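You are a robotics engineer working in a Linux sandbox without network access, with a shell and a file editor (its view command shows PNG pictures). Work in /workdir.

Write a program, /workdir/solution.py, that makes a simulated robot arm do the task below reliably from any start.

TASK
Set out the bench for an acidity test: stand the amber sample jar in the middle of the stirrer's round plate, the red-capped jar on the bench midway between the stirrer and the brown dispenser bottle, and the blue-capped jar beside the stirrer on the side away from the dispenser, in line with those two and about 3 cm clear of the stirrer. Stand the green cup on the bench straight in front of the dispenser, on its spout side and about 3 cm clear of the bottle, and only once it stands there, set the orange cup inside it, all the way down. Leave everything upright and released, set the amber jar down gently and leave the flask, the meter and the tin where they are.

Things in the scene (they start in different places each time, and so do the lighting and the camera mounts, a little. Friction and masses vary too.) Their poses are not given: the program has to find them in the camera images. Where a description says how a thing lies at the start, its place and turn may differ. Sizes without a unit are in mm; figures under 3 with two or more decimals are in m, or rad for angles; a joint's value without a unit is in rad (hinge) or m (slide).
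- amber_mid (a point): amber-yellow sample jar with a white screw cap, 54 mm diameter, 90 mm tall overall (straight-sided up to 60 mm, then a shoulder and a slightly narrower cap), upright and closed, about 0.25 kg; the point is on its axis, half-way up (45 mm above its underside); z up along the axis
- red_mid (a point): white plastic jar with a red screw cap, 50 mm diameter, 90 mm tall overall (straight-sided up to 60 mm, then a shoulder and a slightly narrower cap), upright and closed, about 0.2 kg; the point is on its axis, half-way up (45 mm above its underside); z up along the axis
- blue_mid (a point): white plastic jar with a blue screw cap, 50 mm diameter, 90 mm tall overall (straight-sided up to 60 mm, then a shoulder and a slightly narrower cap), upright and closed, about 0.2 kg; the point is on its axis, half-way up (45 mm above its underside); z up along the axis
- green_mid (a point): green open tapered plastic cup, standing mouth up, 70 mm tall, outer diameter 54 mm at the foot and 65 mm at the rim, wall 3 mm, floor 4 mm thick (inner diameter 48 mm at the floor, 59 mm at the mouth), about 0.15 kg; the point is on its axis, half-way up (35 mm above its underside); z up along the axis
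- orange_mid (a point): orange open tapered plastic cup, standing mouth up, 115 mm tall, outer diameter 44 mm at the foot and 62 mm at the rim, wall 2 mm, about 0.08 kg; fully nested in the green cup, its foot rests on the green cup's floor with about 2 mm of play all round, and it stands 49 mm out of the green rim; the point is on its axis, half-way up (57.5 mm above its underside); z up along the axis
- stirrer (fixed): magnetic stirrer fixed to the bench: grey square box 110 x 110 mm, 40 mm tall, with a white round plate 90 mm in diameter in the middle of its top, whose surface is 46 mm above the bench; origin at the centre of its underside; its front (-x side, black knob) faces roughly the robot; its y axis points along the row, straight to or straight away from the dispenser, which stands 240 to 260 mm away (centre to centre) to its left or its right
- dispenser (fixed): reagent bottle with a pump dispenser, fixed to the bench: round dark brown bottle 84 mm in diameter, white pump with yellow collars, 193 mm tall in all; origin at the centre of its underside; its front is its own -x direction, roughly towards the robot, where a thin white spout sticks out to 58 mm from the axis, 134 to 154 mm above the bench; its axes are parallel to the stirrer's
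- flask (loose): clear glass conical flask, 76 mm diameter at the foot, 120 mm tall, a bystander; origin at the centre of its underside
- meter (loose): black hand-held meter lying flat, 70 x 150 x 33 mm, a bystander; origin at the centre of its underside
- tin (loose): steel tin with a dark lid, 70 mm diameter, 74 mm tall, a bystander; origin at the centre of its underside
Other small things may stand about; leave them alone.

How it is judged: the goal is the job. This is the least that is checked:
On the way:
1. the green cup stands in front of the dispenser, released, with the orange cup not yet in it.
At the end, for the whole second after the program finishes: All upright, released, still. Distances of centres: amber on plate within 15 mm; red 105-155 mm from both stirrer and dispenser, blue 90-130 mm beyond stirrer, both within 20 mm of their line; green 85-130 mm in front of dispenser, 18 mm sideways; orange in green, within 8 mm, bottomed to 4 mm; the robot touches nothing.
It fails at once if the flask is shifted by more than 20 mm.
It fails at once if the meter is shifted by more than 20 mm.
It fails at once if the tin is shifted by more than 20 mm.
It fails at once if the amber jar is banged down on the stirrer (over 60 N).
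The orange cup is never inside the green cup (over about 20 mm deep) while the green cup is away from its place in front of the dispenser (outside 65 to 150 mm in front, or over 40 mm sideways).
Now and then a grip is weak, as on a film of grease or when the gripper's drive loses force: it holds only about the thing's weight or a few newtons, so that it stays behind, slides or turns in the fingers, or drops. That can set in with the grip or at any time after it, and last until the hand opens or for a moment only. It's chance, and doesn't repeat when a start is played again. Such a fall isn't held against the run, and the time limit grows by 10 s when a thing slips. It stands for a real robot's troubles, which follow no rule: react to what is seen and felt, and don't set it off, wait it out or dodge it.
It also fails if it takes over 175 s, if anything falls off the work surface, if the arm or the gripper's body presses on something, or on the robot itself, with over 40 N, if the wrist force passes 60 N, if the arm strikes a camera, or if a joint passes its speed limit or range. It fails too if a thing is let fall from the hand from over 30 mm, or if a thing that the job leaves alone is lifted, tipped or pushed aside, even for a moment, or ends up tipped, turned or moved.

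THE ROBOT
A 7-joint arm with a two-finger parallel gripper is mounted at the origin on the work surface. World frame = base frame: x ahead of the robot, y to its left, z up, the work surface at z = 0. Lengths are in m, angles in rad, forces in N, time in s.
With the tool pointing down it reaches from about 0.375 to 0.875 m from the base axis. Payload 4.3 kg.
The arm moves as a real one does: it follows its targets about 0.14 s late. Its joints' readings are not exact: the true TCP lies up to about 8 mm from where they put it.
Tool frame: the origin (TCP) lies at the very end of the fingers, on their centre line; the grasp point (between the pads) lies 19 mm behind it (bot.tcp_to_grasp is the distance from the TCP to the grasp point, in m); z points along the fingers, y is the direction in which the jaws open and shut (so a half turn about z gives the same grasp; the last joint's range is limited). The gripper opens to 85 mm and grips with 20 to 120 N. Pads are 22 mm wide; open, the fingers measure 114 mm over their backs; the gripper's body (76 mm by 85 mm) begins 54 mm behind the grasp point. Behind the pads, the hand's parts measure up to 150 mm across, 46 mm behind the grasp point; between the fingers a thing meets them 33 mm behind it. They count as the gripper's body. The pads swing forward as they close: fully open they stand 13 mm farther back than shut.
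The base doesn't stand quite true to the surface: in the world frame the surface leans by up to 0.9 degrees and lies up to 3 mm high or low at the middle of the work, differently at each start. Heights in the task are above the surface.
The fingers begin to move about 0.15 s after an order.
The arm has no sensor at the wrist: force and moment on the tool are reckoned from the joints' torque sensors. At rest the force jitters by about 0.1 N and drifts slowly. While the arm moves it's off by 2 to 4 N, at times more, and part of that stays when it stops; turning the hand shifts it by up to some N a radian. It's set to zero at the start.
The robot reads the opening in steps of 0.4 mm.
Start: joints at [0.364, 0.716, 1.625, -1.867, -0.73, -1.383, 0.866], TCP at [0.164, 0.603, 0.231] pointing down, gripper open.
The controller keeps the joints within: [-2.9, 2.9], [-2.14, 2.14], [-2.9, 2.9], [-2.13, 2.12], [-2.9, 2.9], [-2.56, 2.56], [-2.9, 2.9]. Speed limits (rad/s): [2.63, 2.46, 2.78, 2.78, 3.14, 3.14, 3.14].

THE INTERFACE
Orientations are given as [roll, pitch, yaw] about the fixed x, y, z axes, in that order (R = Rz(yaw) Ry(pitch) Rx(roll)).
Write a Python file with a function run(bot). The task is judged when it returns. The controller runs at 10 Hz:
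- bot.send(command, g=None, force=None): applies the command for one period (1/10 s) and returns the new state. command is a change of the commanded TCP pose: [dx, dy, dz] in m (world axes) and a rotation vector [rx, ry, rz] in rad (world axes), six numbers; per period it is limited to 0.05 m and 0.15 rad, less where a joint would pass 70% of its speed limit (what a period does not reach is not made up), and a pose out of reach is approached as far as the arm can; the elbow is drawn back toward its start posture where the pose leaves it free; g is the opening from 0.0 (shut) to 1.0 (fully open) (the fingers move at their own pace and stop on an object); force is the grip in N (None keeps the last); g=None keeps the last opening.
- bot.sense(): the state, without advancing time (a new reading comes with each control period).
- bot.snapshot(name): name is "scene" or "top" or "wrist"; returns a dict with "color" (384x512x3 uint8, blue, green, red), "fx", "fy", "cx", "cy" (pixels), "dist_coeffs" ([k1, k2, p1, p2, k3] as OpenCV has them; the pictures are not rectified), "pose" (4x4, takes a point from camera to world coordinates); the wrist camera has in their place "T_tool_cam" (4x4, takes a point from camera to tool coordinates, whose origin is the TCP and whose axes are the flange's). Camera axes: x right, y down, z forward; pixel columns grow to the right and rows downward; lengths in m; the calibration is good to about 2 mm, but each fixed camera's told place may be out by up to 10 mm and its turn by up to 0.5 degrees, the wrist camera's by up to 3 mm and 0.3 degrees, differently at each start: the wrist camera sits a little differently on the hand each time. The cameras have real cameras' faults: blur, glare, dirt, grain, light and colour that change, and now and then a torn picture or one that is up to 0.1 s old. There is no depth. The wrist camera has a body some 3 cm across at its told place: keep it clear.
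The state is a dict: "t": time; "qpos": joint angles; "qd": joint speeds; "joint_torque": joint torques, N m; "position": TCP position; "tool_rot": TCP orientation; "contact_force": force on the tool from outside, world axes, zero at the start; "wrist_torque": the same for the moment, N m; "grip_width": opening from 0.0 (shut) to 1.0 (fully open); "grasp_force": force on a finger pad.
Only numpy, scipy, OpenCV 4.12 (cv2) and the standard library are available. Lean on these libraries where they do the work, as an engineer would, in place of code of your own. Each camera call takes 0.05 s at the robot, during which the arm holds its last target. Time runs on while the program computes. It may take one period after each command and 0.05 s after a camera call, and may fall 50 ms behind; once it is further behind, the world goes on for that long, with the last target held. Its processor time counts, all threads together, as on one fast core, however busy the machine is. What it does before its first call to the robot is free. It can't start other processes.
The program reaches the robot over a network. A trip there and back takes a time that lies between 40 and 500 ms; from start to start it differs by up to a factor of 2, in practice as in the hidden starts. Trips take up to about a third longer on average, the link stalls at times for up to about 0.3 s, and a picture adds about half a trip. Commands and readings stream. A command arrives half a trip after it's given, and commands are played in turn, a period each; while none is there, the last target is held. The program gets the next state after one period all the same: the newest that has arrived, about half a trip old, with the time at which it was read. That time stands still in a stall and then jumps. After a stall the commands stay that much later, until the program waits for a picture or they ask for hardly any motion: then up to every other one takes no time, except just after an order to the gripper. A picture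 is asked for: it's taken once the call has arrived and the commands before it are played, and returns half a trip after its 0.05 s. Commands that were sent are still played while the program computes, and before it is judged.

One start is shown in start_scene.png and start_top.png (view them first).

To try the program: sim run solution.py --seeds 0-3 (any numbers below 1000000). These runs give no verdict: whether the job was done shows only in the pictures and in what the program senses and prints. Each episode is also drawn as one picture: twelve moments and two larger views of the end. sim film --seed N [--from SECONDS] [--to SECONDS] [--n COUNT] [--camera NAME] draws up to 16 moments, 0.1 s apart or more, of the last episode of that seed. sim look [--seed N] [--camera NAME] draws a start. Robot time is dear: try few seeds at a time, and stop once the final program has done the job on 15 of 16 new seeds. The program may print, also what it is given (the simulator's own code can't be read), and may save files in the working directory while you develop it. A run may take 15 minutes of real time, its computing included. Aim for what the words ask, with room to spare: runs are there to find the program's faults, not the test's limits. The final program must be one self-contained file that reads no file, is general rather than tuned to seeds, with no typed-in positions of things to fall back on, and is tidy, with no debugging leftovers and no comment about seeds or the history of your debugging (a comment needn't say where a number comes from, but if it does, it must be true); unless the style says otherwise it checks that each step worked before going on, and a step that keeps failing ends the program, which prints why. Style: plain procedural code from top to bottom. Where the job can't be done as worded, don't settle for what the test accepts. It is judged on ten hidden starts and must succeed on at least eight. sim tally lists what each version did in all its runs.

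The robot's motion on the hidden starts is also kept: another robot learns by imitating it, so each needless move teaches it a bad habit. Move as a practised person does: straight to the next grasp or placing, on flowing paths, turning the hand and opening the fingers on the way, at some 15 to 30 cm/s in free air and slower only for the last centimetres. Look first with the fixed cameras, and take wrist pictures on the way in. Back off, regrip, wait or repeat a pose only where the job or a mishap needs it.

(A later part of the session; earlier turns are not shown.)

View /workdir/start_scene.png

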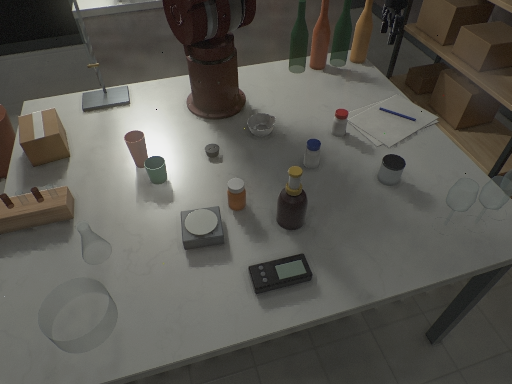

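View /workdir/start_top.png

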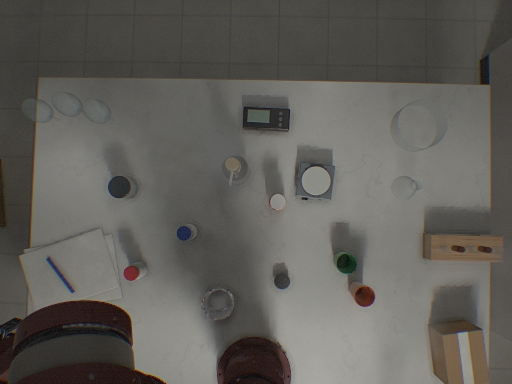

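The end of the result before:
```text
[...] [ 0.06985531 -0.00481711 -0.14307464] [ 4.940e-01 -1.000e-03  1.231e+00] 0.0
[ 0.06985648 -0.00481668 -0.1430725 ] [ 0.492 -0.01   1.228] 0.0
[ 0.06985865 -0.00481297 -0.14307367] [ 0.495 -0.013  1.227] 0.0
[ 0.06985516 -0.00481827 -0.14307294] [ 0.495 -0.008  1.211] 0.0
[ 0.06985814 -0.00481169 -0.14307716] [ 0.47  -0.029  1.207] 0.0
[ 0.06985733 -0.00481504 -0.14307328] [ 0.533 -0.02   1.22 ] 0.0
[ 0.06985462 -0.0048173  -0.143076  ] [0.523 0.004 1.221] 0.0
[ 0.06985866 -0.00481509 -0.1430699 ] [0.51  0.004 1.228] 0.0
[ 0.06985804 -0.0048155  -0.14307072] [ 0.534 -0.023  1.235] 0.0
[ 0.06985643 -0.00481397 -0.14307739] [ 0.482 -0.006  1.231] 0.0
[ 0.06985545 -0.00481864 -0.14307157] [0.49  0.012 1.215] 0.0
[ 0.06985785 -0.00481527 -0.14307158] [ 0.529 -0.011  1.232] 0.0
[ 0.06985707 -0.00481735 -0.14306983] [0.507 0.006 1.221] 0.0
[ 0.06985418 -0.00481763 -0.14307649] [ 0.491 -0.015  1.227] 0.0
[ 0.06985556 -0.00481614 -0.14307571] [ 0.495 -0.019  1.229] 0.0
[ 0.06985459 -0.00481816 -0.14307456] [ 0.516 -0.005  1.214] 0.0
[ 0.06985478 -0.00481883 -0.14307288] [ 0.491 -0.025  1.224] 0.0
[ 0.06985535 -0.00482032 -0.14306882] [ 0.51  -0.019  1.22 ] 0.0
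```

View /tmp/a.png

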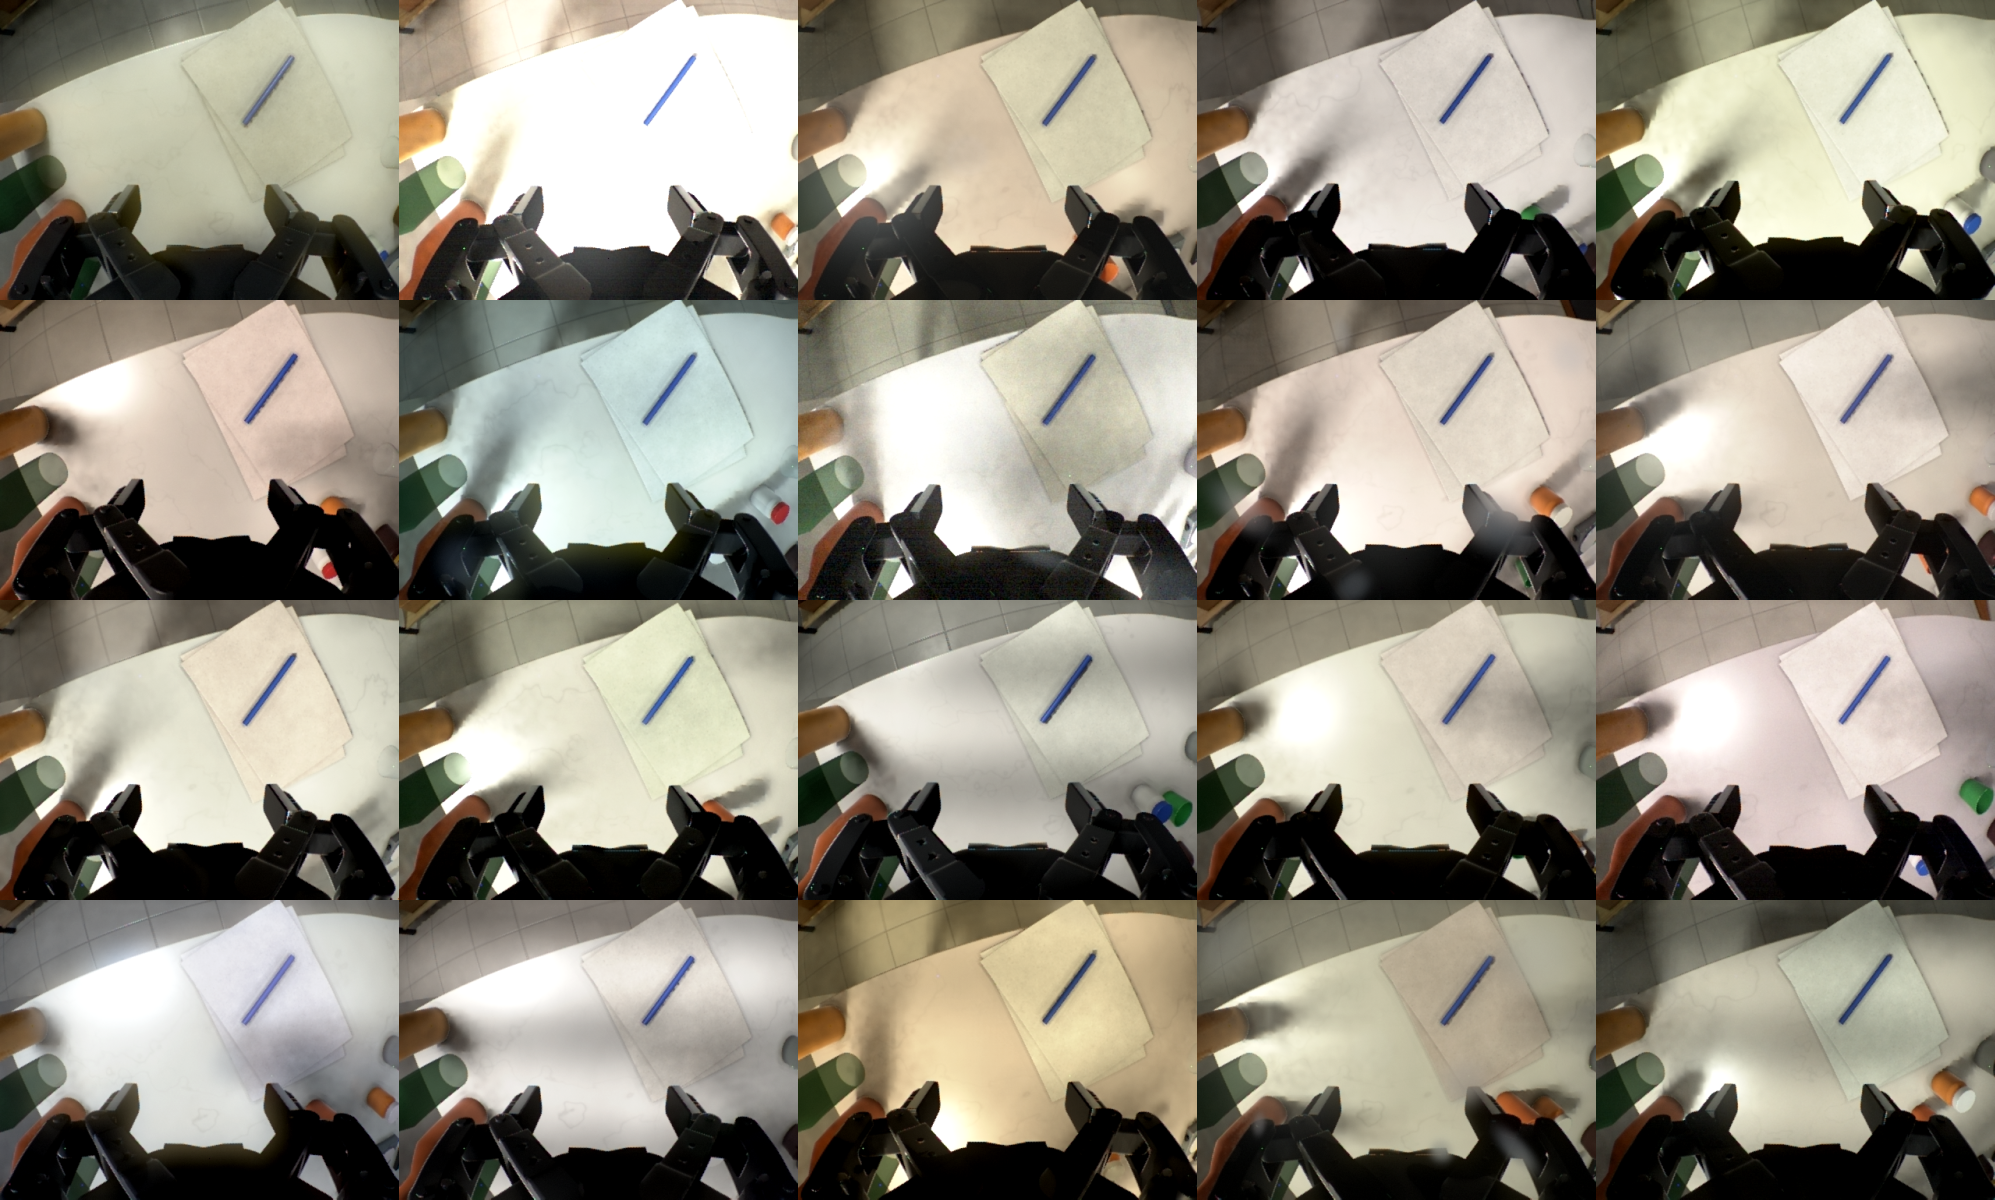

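```bash
cd /workdir; cat > dev/probe1.py <<'E'
import numpy as np, pickle, time
from scipy.spatial.transform import Rotation as Ro
def run(bot):
    s=bot.sense(); log=[]; pics=[]
    p=s['position'].copy(); yaw=s['tool_rot'][2]; tilt=0
    def R(y,t): return Ro.from_euler('ZYX',[y,t,np.pi])
    def go(q,y,t=0,g=None):
        nonlocal p,yaw,tilt
        q=np.array(q); n=int(max(np.linalg.norm(q-p)/0.018,abs(y-yaw)/0.08,5))
        p0,y0,t0=p.copy(),yaw,tilt
        for i in range(1,n+4):
            u=min(i/n,1); u=u*u*(3-2*u)
            pn=p0+(q-p0)*u; yn=y0+(y-y0)*u; tn=t0+(t-t0)*u
            s=bot.send(np.r_[pn-p,(R(yn,tn)*R(yaw,tilt).inv()).as_rotvec()],g=g)
            p,yaw,tilt=pn,yn,tn; log.append((p,yaw,tilt,s))
        d=bot.snapshot('wrist'); s=bot.sense(); pics.append((d,s))
        print(np.round(p,3),round(yaw,2),round(s['t'],2),np.round((s['position']-p)*1e3,1),np.round(s['tool_rot'],3),np.round(s['qpos'],2),np.round(s['contact_force'],1),round(s['grip_width'],3))
    fx=[bot.snapshot(n) for n in('top','scene')]
    go([0.42,0.33,0.2],2.4)
    go([0.45,0.17,0.17],3.14,g=0.6)
    go([0.60,0.2,0.25],3.14,g=0)
    go([0.68,-0.03,0.2],3.14,g=1)
    fx+=[bot.snapshot(n) for n in('top','scene')]
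    go([0.5,-0.2,0.16],3.14)
    go([0.38,-0.36,0.17],2.4,0.3)
    go([0.5,-0.1,0.2],1.0,-0.3)
    go([0.58,0.15,0.25],0.)
    pickle.dump((log,pics,fx),open('/workdir/data/p1.pkl','wb'))
E
time sim run dev/probe1.py --seeds 1; python3 -c "
import pickle,cv2,numpy as np
log,pics,fx=pickle.load(open('/workdir/data/p1.pkl','rb'))
I=[d['color'] for d,s in pics]+[d['color'] for d in fx]
cv2.imwrite('/tmp/a.png',np.vstack([np.hstack(I[r*4:r*4+4]) for r in range(3)]))
for p,y,t,s in log[:50]: print(round(s['t'],3),p.round(4),s['position'].round(4),round(y,3),s['tool_rot'].round(3),s['contact_force'].round(1),round(s['grip_width'],3),s['grasp_force'])
"
```

View /tmp/a.png

```text
seed 1: ran (16.26 s)
  peaks (forces smoothed over 0.04 s; joint_speed as a share of its limit): {'wrist_N': 3.41, 'joint_speed': 0.69}
  printed:
    [0.42 0.33 0.2 ] 2.4 2.75 [0.2 2.2 1.8] [ 3.14  -0.     2.395] [-0.3   0.42  1.45 -2.12 -0.49 -1.02 -0.99] [ 1.   6.1 -1.1] 1.002
    [0.45 0.17 0.17] 3.14 4.12 [0.2 1.4 1. ] [-3.140e+00  2.000e-03  3.131e+00] [-0.04  0.3   0.64 -2.12 -0.26 -0.79 -2.37] [ 0.3  8.9 -1.6] 0.601
    [0.6  0.2  0.25] 3.14 5.49 [-2.9  4.5 -0.9] [ 3.140e+00 -3.000e-03  3.136e+00] [-0.23  0.48  0.94 -1.68 -0.41 -1.19 -2.33] [0.4 7.7 1.1] 0.0
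    [ 0.68 -0.03  0.2 ] 3.14 7.26 [1.8 3.6 3.6] [-3.141  0.006  3.133] [-0.71  0.68  1.2  -1.66 -0.67 -1.26 -2.51] [1.1 7.2 0. ] 1.002
    [ 0.5  -0.2   0.16] 3.14 9.33 [-0.5  2.   1.2] [-3.139e+00  1.000e-03  3.134e+00] [-1.14  0.44  1.16 -2.12 -0.52 -0.9  -2.82] [0.3 7.  0.1] 1.002
    [ 0.38 -0.36  0.17] 2.4 10.89 [16.1  0.7  1.7] [-3.138  0.291  2.389] [-0.66  0.34  0.05 -2.12 -0.16 -0.4  -2.86] [2.7 5.9 0.5] 1.002
    [ 0.5 -0.1  0.2] 1.0 13.07 [12.3  1.3 -0.1] [-3.125 -0.313  0.982] [-0.63  0.34  0.4  -1.93  0.23 -0.82 -1.39] [-1.7 -0.1 -0.1] 1.002
    [0.58 0.15 0.25] 0.0 14.93 [14.3  2.5  0.1] [-3.127 -0.017 -0.013] [-0.15  0.43  0.67 -1.69 -0.29 -1.11  0.62] [-4.7  2.  -0.3] 1.002
seed 1 drawn, picture: /workdir/pics/film_21_1.png
1 run
0.358 [0.166  0.6009 0.2307] [0.1642 0.6029 0.2311] 1.313 [3.142 0.    1.305] [ 0.1  0.2 -0. ] 1.002 0.0
0.467 [0.1713 0.5952 0.23  ] [0.1643 0.6029 0.2312] 1.336 [3.141 0.    1.306] [-0.1  0.3 -0.1] 1.002 0.0
0.558 [0.1797 0.5863 0.229 ] [0.1657 0.6023 0.2318] 1.372 [ 3.141e+00 -1.000e-03  1.315e+00] [-0.6  0.5  0.1] 1.002 0.0
0.667 [0.1907 0.5745 0.2277] [0.1711 0.5971 0.2316] 1.419 [ 3.140e+00 -2.000e-03  1.341e+00] [0.3 1.4 0. ] 1.002 0.0
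0.75 [0.2041 0.5602 0.2261] [0.1776 0.5898 0.2305] 1.476 [ 3.139e+00 -2.000e-03  1.370e+00] [-1.1  1.4 -0.9] 1.002 0.0
0.867 [0.2194 0.5439 0.2242] [0.1904 0.5759 0.2288] 1.542 [ 3.139e+00 -1.000e-03  1.423e+00] [-0.6  2.  -0.2] 1.002 0.0
0.967 [0.2362 0.526  0.2222] [0.204  0.562  0.2274] 1.614 [ 3.138e+00 -1.000e-03  1.478e+00] [-0.7  3.1  0.1] 1.002 0.0
1.067 [0.2542 0.5068 0.22  ] [0.2196 0.5459 0.2261] 1.69 [ 3.136e+00 -1.000e-03  1.543e+00] [0.3 1.4 0.2] 1.002 0.0
1.167 [0.2729 0.4868 0.2178] [0.2363 0.5285 0.2249] 1.771 [ 3.133 -0.     1.61 ] [1.5 2.4 0.5] 1.002 0.0
1.267 [0.2921 0.4664 0.2155] [0.2536 0.5104 0.2231] 1.853 [3.132 0.    1.684] [0.9 2.7 0.7] 1.002 0.0
1.367 [0.3112 0.446  0.2131] [0.2717 0.491  0.2207] 1.934 [3.133 0.    1.763] [0.6 2.6 1.8] 1.002 0.0
1.467 [0.3299 0.426  0.2109] [0.2888 0.4716 0.2173] 2.015 [ 3.139e+00 -3.000e-03  1.858e+00] [2.1 1.8 0.2] 1.002 0.0
1.567 [0.3479 0.4069 0.2087] [0.3012 0.4572 0.2129] 2.091 [-3.126 -0.024  1.948] [1.3 4.9 0.3] 1.002 0.0
1.667 [0.3647 0.3889 0.2067] [0.3241 0.4351 0.2113] 2.163 [-3.132 -0.014  2.001] [ 1.9  3.3 -1.1] 1.002 0.0
1.767 [0.38   0.3726 0.2048] [0.3483 0.4116 0.2135] 2.229 [3.133 0.009 2.065] [ 1.7  2.6 -0.3] 1.002 0.0
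1.867 [0.3934 0.3584 0.2032] [0.365  0.3948 0.2138] 2.286 [3.127 0.014 2.14 ] [0.5 3.7 0.2] 1.002 0.0
1.967 [0.4045 0.3466 0.2019] [0.3782 0.3801 0.2109] 2.333 [3.131 0.01  2.21 ] [1.7 5.  0.9] 1.002 0.0
2.067 [0.4128 0.3376 0.2009] [0.391  0.3657 0.2076] 2.369 [3.135 0.006 2.27 ] [ 1.6  3.9 -0.6] 1.002 0.0
2.167 [0.4181 0.332  0.2002] [0.4025 0.3528 0.206 ] 2.392 [3.136 0.005 2.318] [ 1.   4.2 -1.4] 1.002 0.0
2.267 [0.42 0.33 0.2 ] [0.4105 0.343  0.205 ] 2.4 [3.138 0.004 2.354] [ 2.1  4.7 -0.8] 1.002 0.0
2.367 [0.42 0.33 0.2 ] [0.4159 0.3364 0.2039] 2.4 [3.139e+00 2.000e-03 2.376e+00] [ 1.6  5.  -1.1] 1.002 0.0
2.467 [0.42 0.33 0.2 ] [0.4194 0.3331 0.2031] 2.4 [3.139e+00 1.000e-03 2.389e+00] [ 1.4  5.5 -0.9] 1.002 0.0
2.567 [0.42 0.33 0.2 ] [0.42   0.3329 0.2024] 2.4 [3.139 0.    2.394] [ 1.   5.9 -1. ] 1.002 0.0
2.85 [0.421  0.3245 0.199 ] [0.4206 0.3319 0.2017] 2.425 [3.139 0.    2.394] [ 0.8  6.2 -1. ] 1.002 0.0
2.95 [0.4238 0.3098 0.1962] [0.4216 0.3317 0.2009] 2.493 [ 3.138e+00 -1.000e-03  2.410e+00] [ 0.1  6.5 -0.7] 1.002 0.0
3.05 [0.4278 0.2885 0.1922] [0.4225 0.3274 0.1982] 2.592 [ 3.137 -0.006  2.453] [1.4 7.4 0.1] 0.882 0.0
3.15 [0.4325 0.2633 0.1875] [0.4246 0.3133 0.1944] 2.709 [ 3.139 -0.009  2.519] [ 1.5  8.2 -0.7] 0.72 0.0
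3.242 [0.4375 0.2367 0.1825] [0.4295 0.2917 0.1915] 2.831 [ 3.140e+00 -3.000e-03  2.597e+00] [ 1.9  6.9 -0.9] 0.601 0.0
3.35 [0.4422 0.2115 0.1778] [0.4355 0.2633 0.1886] 2.948 [-3.141  0.005  2.702] [ 0.6  6.4 -0.1] 0.601 0.0
3.45 [0.4462 0.1902 0.1738] [0.4394 0.2389 0.1843] 3.047 [-3.14   0.006  2.819] [1.  7.3 0.8] 0.601 0.0
3.542 [0.449  0.1755 0.171 ] [0.4428 0.2166 0.1794] 3.115 [-3.139  0.004  2.921] [ 2.4  8.1 -1.9] 0.601 0.0
3.65 [0.45 0.17 0.17] [0.447  0.1925 0.1754] 3.14 [-3.137  0.005  3.021] [ 1.2  6.9 -0.9] 0.601 0.0
3.75 [0.45 0.17 0.17] [0.4499 0.1771 0.1731] 3.14 [-3.137  0.005  3.084] [ 1.2  7.7 -1.9] 0.601 0.0
3.842 [0.45 0.17 0.17] [0.451  0.1708 0.1717] 3.14 [-3.137  0.005  3.113] [ 0.3  8.6 -2.2] 0.601 0.0
3.95 [0.45 0.17 0.17] [0.4508 0.1705 0.1712] 3.14 [-3.138  0.004  3.127] [ 0.3  9.1 -1.3] 0.601 0.0
4.2 [0.4551 0.171  0.1727] [0.4501 0.1719 0.171 ] 3.14 [-3.141e+00  2.000e-03  3.132e+00] [ 0.2  8.6 -1.6] 0.601 0.0
4.317 [0.4689 0.1738 0.1801] [0.4499 0.1724 0.1708] 3.14 [-3.141e+00  1.000e-03  3.133e+00] [ 0.1  8.6 -1.4] 0.601 0.0
4.417 [0.4889 0.1778 0.1907] [0.4483 0.1717 0.1704] 3.14 [-3.137 -0.007  3.138] [-1.3  8.3 -2.9] 0.473 0.0
4.517 [0.5126 0.1825 0.2034] [0.4551 0.1728 0.1751] 3.14 [-3.132 -0.016  3.138] [-1.6  6.9 -2.9] 0.298 0.0
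4.617 [0.5374 0.1875 0.2166] [0.4746 0.1787 0.1852] 3.14 [-3.136 -0.014  3.136] [-1.4  6.9 -1.2] 0.124 0.0
4.708 [0.5611 0.1922 0.2293] [0.4971 0.1836 0.1968] 3.14 [-3.137 -0.012  3.136] [-0.3  7.5 -1.5] 0.0 0.0
4.817 [0.5811 0.1962 0.2399] [0.5245 0.1894 0.2107] 3.14 [-3.138 -0.011  3.135] [0.8 7.4 0.1] 0.0 0.0
4.917 [0.5949 0.199  0.2473] [0.5487 0.195  0.223 ] 3.14 [-3.139 -0.011  3.139] [0.  6.4 0.1] 0.0 0.0
5.017 [0.6  0.2  0.25] [0.5696 0.2004 0.2336] 3.14 [-3.141 -0.01   3.14 ] [1.2 6.4 0.7] 0.0 0.0
5.117 [0.6  0.2  0.25] [0.5849 0.2042 0.2411] 3.14 [ 3.14 -0.01  3.14] [1.2 7.6 1.1] 0.0 0.0
5.217 [0.6  0.2  0.25] [0.5925 0.2059 0.2445] 3.14 [ 3.138 -0.01   3.14 ] [1.3 8.1 1.4] 0.0 0.0
5.308 [0.6  0.2  0.25] [0.5949 0.2063 0.2461] 3.14 [ 3.137 -0.009  3.139] [0.6 8.2 0.9] 0.0 0.0
5.592 [0.6013 0.1961 0.2492] [0.5974 0.2037 0.2496] 3.14 [ 3.141e+00 -2.000e-03  3.137e+00] [0.2 8.1 1.1] 0.0 0.0
5.692 [0.6051 0.1853 0.2468] [0.5983 0.2015 0.2498] 3.14 [-3.141e+00 -1.000e-03  3.132e+00] [-0.1  8.3  1.1] 0.0 0.0
5.792 [0.6108 0.1689 0.2432] [0.6009 0.1971 0.2503] 3.14 [-3.139e+00  2.000e-03  3.132e+00] [-0.   7.8  1.8] 0.111 0.0

real	0m21.854s
user	0m0.030s
sys	0m0.023s
```

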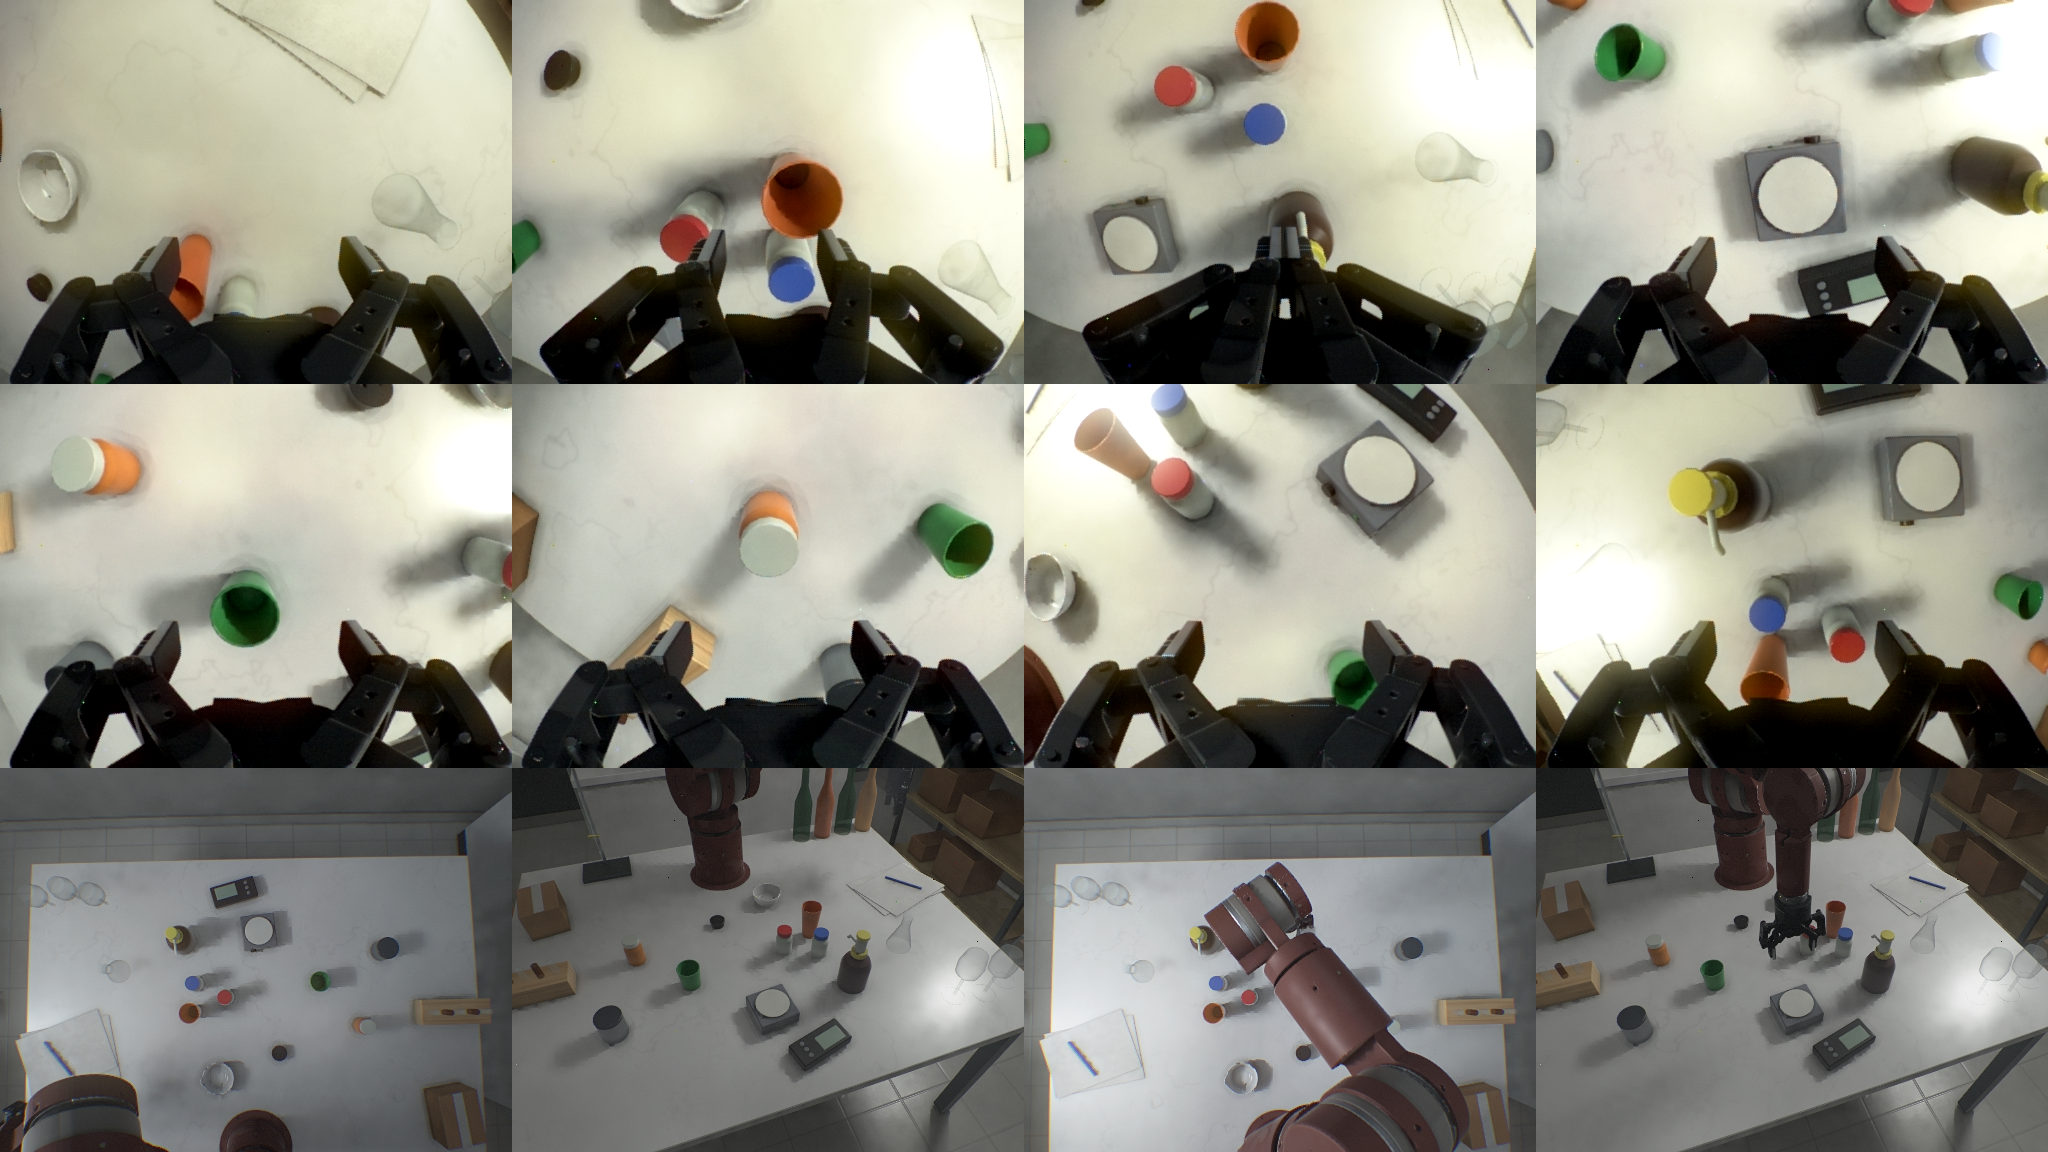

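```bash
cd /workdir; cat > dev/kin.py <<'E'
import pickle,numpy as np
from scipy.spatial.transform import Rotation as Ro
from scipy.optimize import least_squares
np.set_printoptions(precision=4,suppress=True,linewidth=150)
log,pics,fx=pickle.load(open('/workdir/data/p1.pkl','rb'))
Q=np.array([l[3]['qpos'] for l in log]);P=np.array([l[3]['position'] for l in log]);R=Ro.from_euler('xyz',[l[3]['tool_rot'] for l in log])
import itertools
best=[]
for sg in itertools.product([1,-1],repeat=7):
    M=Ro.identity(len(Q))
    for i in range(7):
        ax=np.array([0,0,1.]) if i%2==0 else np.array([0,1.,0])
        M=M*Ro.from_rotvec(np.outer(Q[:,i]*sg[i],ax))
    E=M.inv()*R; best.append(((E*E.mean().inv()).magnitude().mean(),sg,E.mean().as_euler('xyz')))
best.sort(key=lambda b:b[0]); print(best[:3])
sg=best[0][1]
M=Ro.identity(len(Q)); A=[M.as_matrix()]
for i in range(7):
    ax=np.array([0,0,1.]) if i%2==0 else np.array([0,1.,0])
    M=M*Ro.from_rotvec(np.outer(Q[:,i]*sg[i],ax)); A.append(M.as_matrix())
A=np.concatenate(A,2).reshape(-1,24)
x=np.linalg.lstsq(A,P.ravel(),rcond=1e-6)[0]; print(x.reshape(8,3), np.abs(A@x-P.ravel()).max())
print(Q[::4])
E
python3 dev/kin.py
```

```text
[(np.float64(5.939389721021736e-16), (1, 1, 1, -1, 1, -1, 1), array([0.    , 0.    , 3.1415])), (np.float64(0.14711547648818524), (1, -1, 1, 1, 1, 1, 1), array([ 0.0095,  0.0174, -3.1416])), (np.float64(0.4065080158443366), (1, -1, 1, -1, -1, -1, 1), array([0.2602, 0.2808, 2.9402]))]
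[[-0.      0.      0.1823]
 [ 0.      0.0552  0.1823]
 [-0.      0.0552  0.2461]
 [ 0.     -0.045   0.2461]
 [-0.     -0.045   0.1956]
 [ 0.     -0.0346  0.1956]
 [ 0.     -0.0346  0.1864]
 [ 0.     -0.      0.1864]] 1.4988010832439613e-15
[[ 0.3636  0.7158  1.6243 -1.8671 -0.7299 -1.3833  0.8659]
 [ 0.3129  0.7121  1.6555 -1.9005 -0.7286 -1.3769  0.7951]
 [ 0.0963  0.7109  1.779  -2.0255 -0.7195 -1.3612  0.5113]
 [-0.1412  0.6586  1.8084 -2.1205 -0.6546 -1.2525  0.0004]
 [-0.1999  0.4045  1.4858 -2.1204 -0.4897 -1.038  -0.6684]
 [-0.2866  0.4096  1.447  -2.1204 -0.4847 -1.0213 -0.9594]
 [-0.2933  0.4164  1.4368 -2.1204 -0.4915 -1.0155 -1.0054]
 [-0.1328  0.3096  1.0054 -2.1204 -0.3471 -0.8811 -1.626 ]
 [-0.041   0.2998  0.6606 -2.1204 -0.2658 -0.7984 -2.2984]
 [-0.0409  0.3029  0.6441 -2.1205 -0.2562 -0.7919 -2.3706]
 [-0.068   0.3546  0.6748 -1.9577 -0.2698 -0.9328 -2.3943]
 [-0.1561  0.4655  0.8238 -1.6906 -0.3601 -1.1546 -2.3754]
 [-0.2452  0.4814  0.9523 -1.686  -0.4168 -1.1945 -2.3206]
 [-0.3714  0.5041  1.0331 -1.7129 -0.4646 -1.1961 -2.3501]
 [-0.5643  0.5827  1.0934 -1.7116 -0.5532 -1.2029 -2.459 ]
 [-0.6804  0.6658  1.1445 -1.6629 -0.6364 -1.2412 -2.5261]
 [-0.72    0.6888  1.2057 -1.668  -0.6728 -1.2652 -2.5053]
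 [-0.8531  0.6474  1.2632 -1.8093 -0.6674 -1.2013 -2.5144]
 [-1.0823  0.5482  1.3129 -2.0257 -0.6216 -1.0597 -2.6044]
 [-1.1658  0.4514  1.1997 -2.1204 -0.5394 -0.9251 -2.7809]
 [-1.1395  0.4371  1.1534 -2.1204 -0.5143 -0.8994 -2.8223]
 [-1.0047  0.3452  0.7828 -2.1204 -0.3701 -0.7178 -2.8963]
 [-0.7597  0.3209  0.2383 -2.1204 -0.2107 -0.4842 -2.8934]
 [-0.6612  0.3402  0.0535 -2.1205 -0.1615 -0.3989 -2.8626]
 [-0.6165  0.3461  0.0303 -2.1186 -0.1636 -0.4353 -2.7599]
 [-0.429   0.4009 -0.0148 -1.9673 -0.1171 -0.7022 -2.3413]
 [-0.4438  0.4274  0.1139 -1.8379  0.0324 -0.9226 -1.8875]
 [-0.5534  0.3762  0.2908 -1.8787  0.1911 -0.8912 -1.5214]
 [-0.609   0.3403  0.378  -1.9292  0.2418 -0.8276 -1.4003]
 [-0.6045  0.3196  0.415  -1.9493  0.2042 -0.7962 -1.2585]
 [-0.2863  0.2879  0.3581 -1.9509  0.0188 -0.7624 -0.552 ]
 [-0.0572  0.3662  0.4087 -1.7762 -0.1737 -0.9571  0.222 ]
 [-0.0772  0.4286  0.5784 -1.6667 -0.2535 -1.1013  0.5709]]
```

```bash
cd /workdir; python3 -c "
import pickle,cv2,numpy as np
log,pics,fx=pickle.load(open('/workdir/data/p1.pkl','rb'))
def c(im,x,y,h,f=480): 
    im=cv2.copyMakeBorder(im,100,100,100,100,0); return cv2.resize(im[y-h+100:y+h+100,x-h+100:x+h+100],(f,f),interpolation=cv2.INTER_CUBIC)
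P=[d['color'] for d,s in pics]
I=[c(P[4],95,82,60),c(P[6],150,70,80),c(P[7],185,120,60),c(P[3],460,180,60),c(P[3],260,190,65),c(P[4],245,225,60),c(fx[1]['color'],340,200,40),c(P[4],160,270,60)]
cv2.imwrite('/tmp/a.png',np.vstack([np.hstack(I[r*4:r*4+4]) for r in range(2)]))
"
```

View /tmp/a.png

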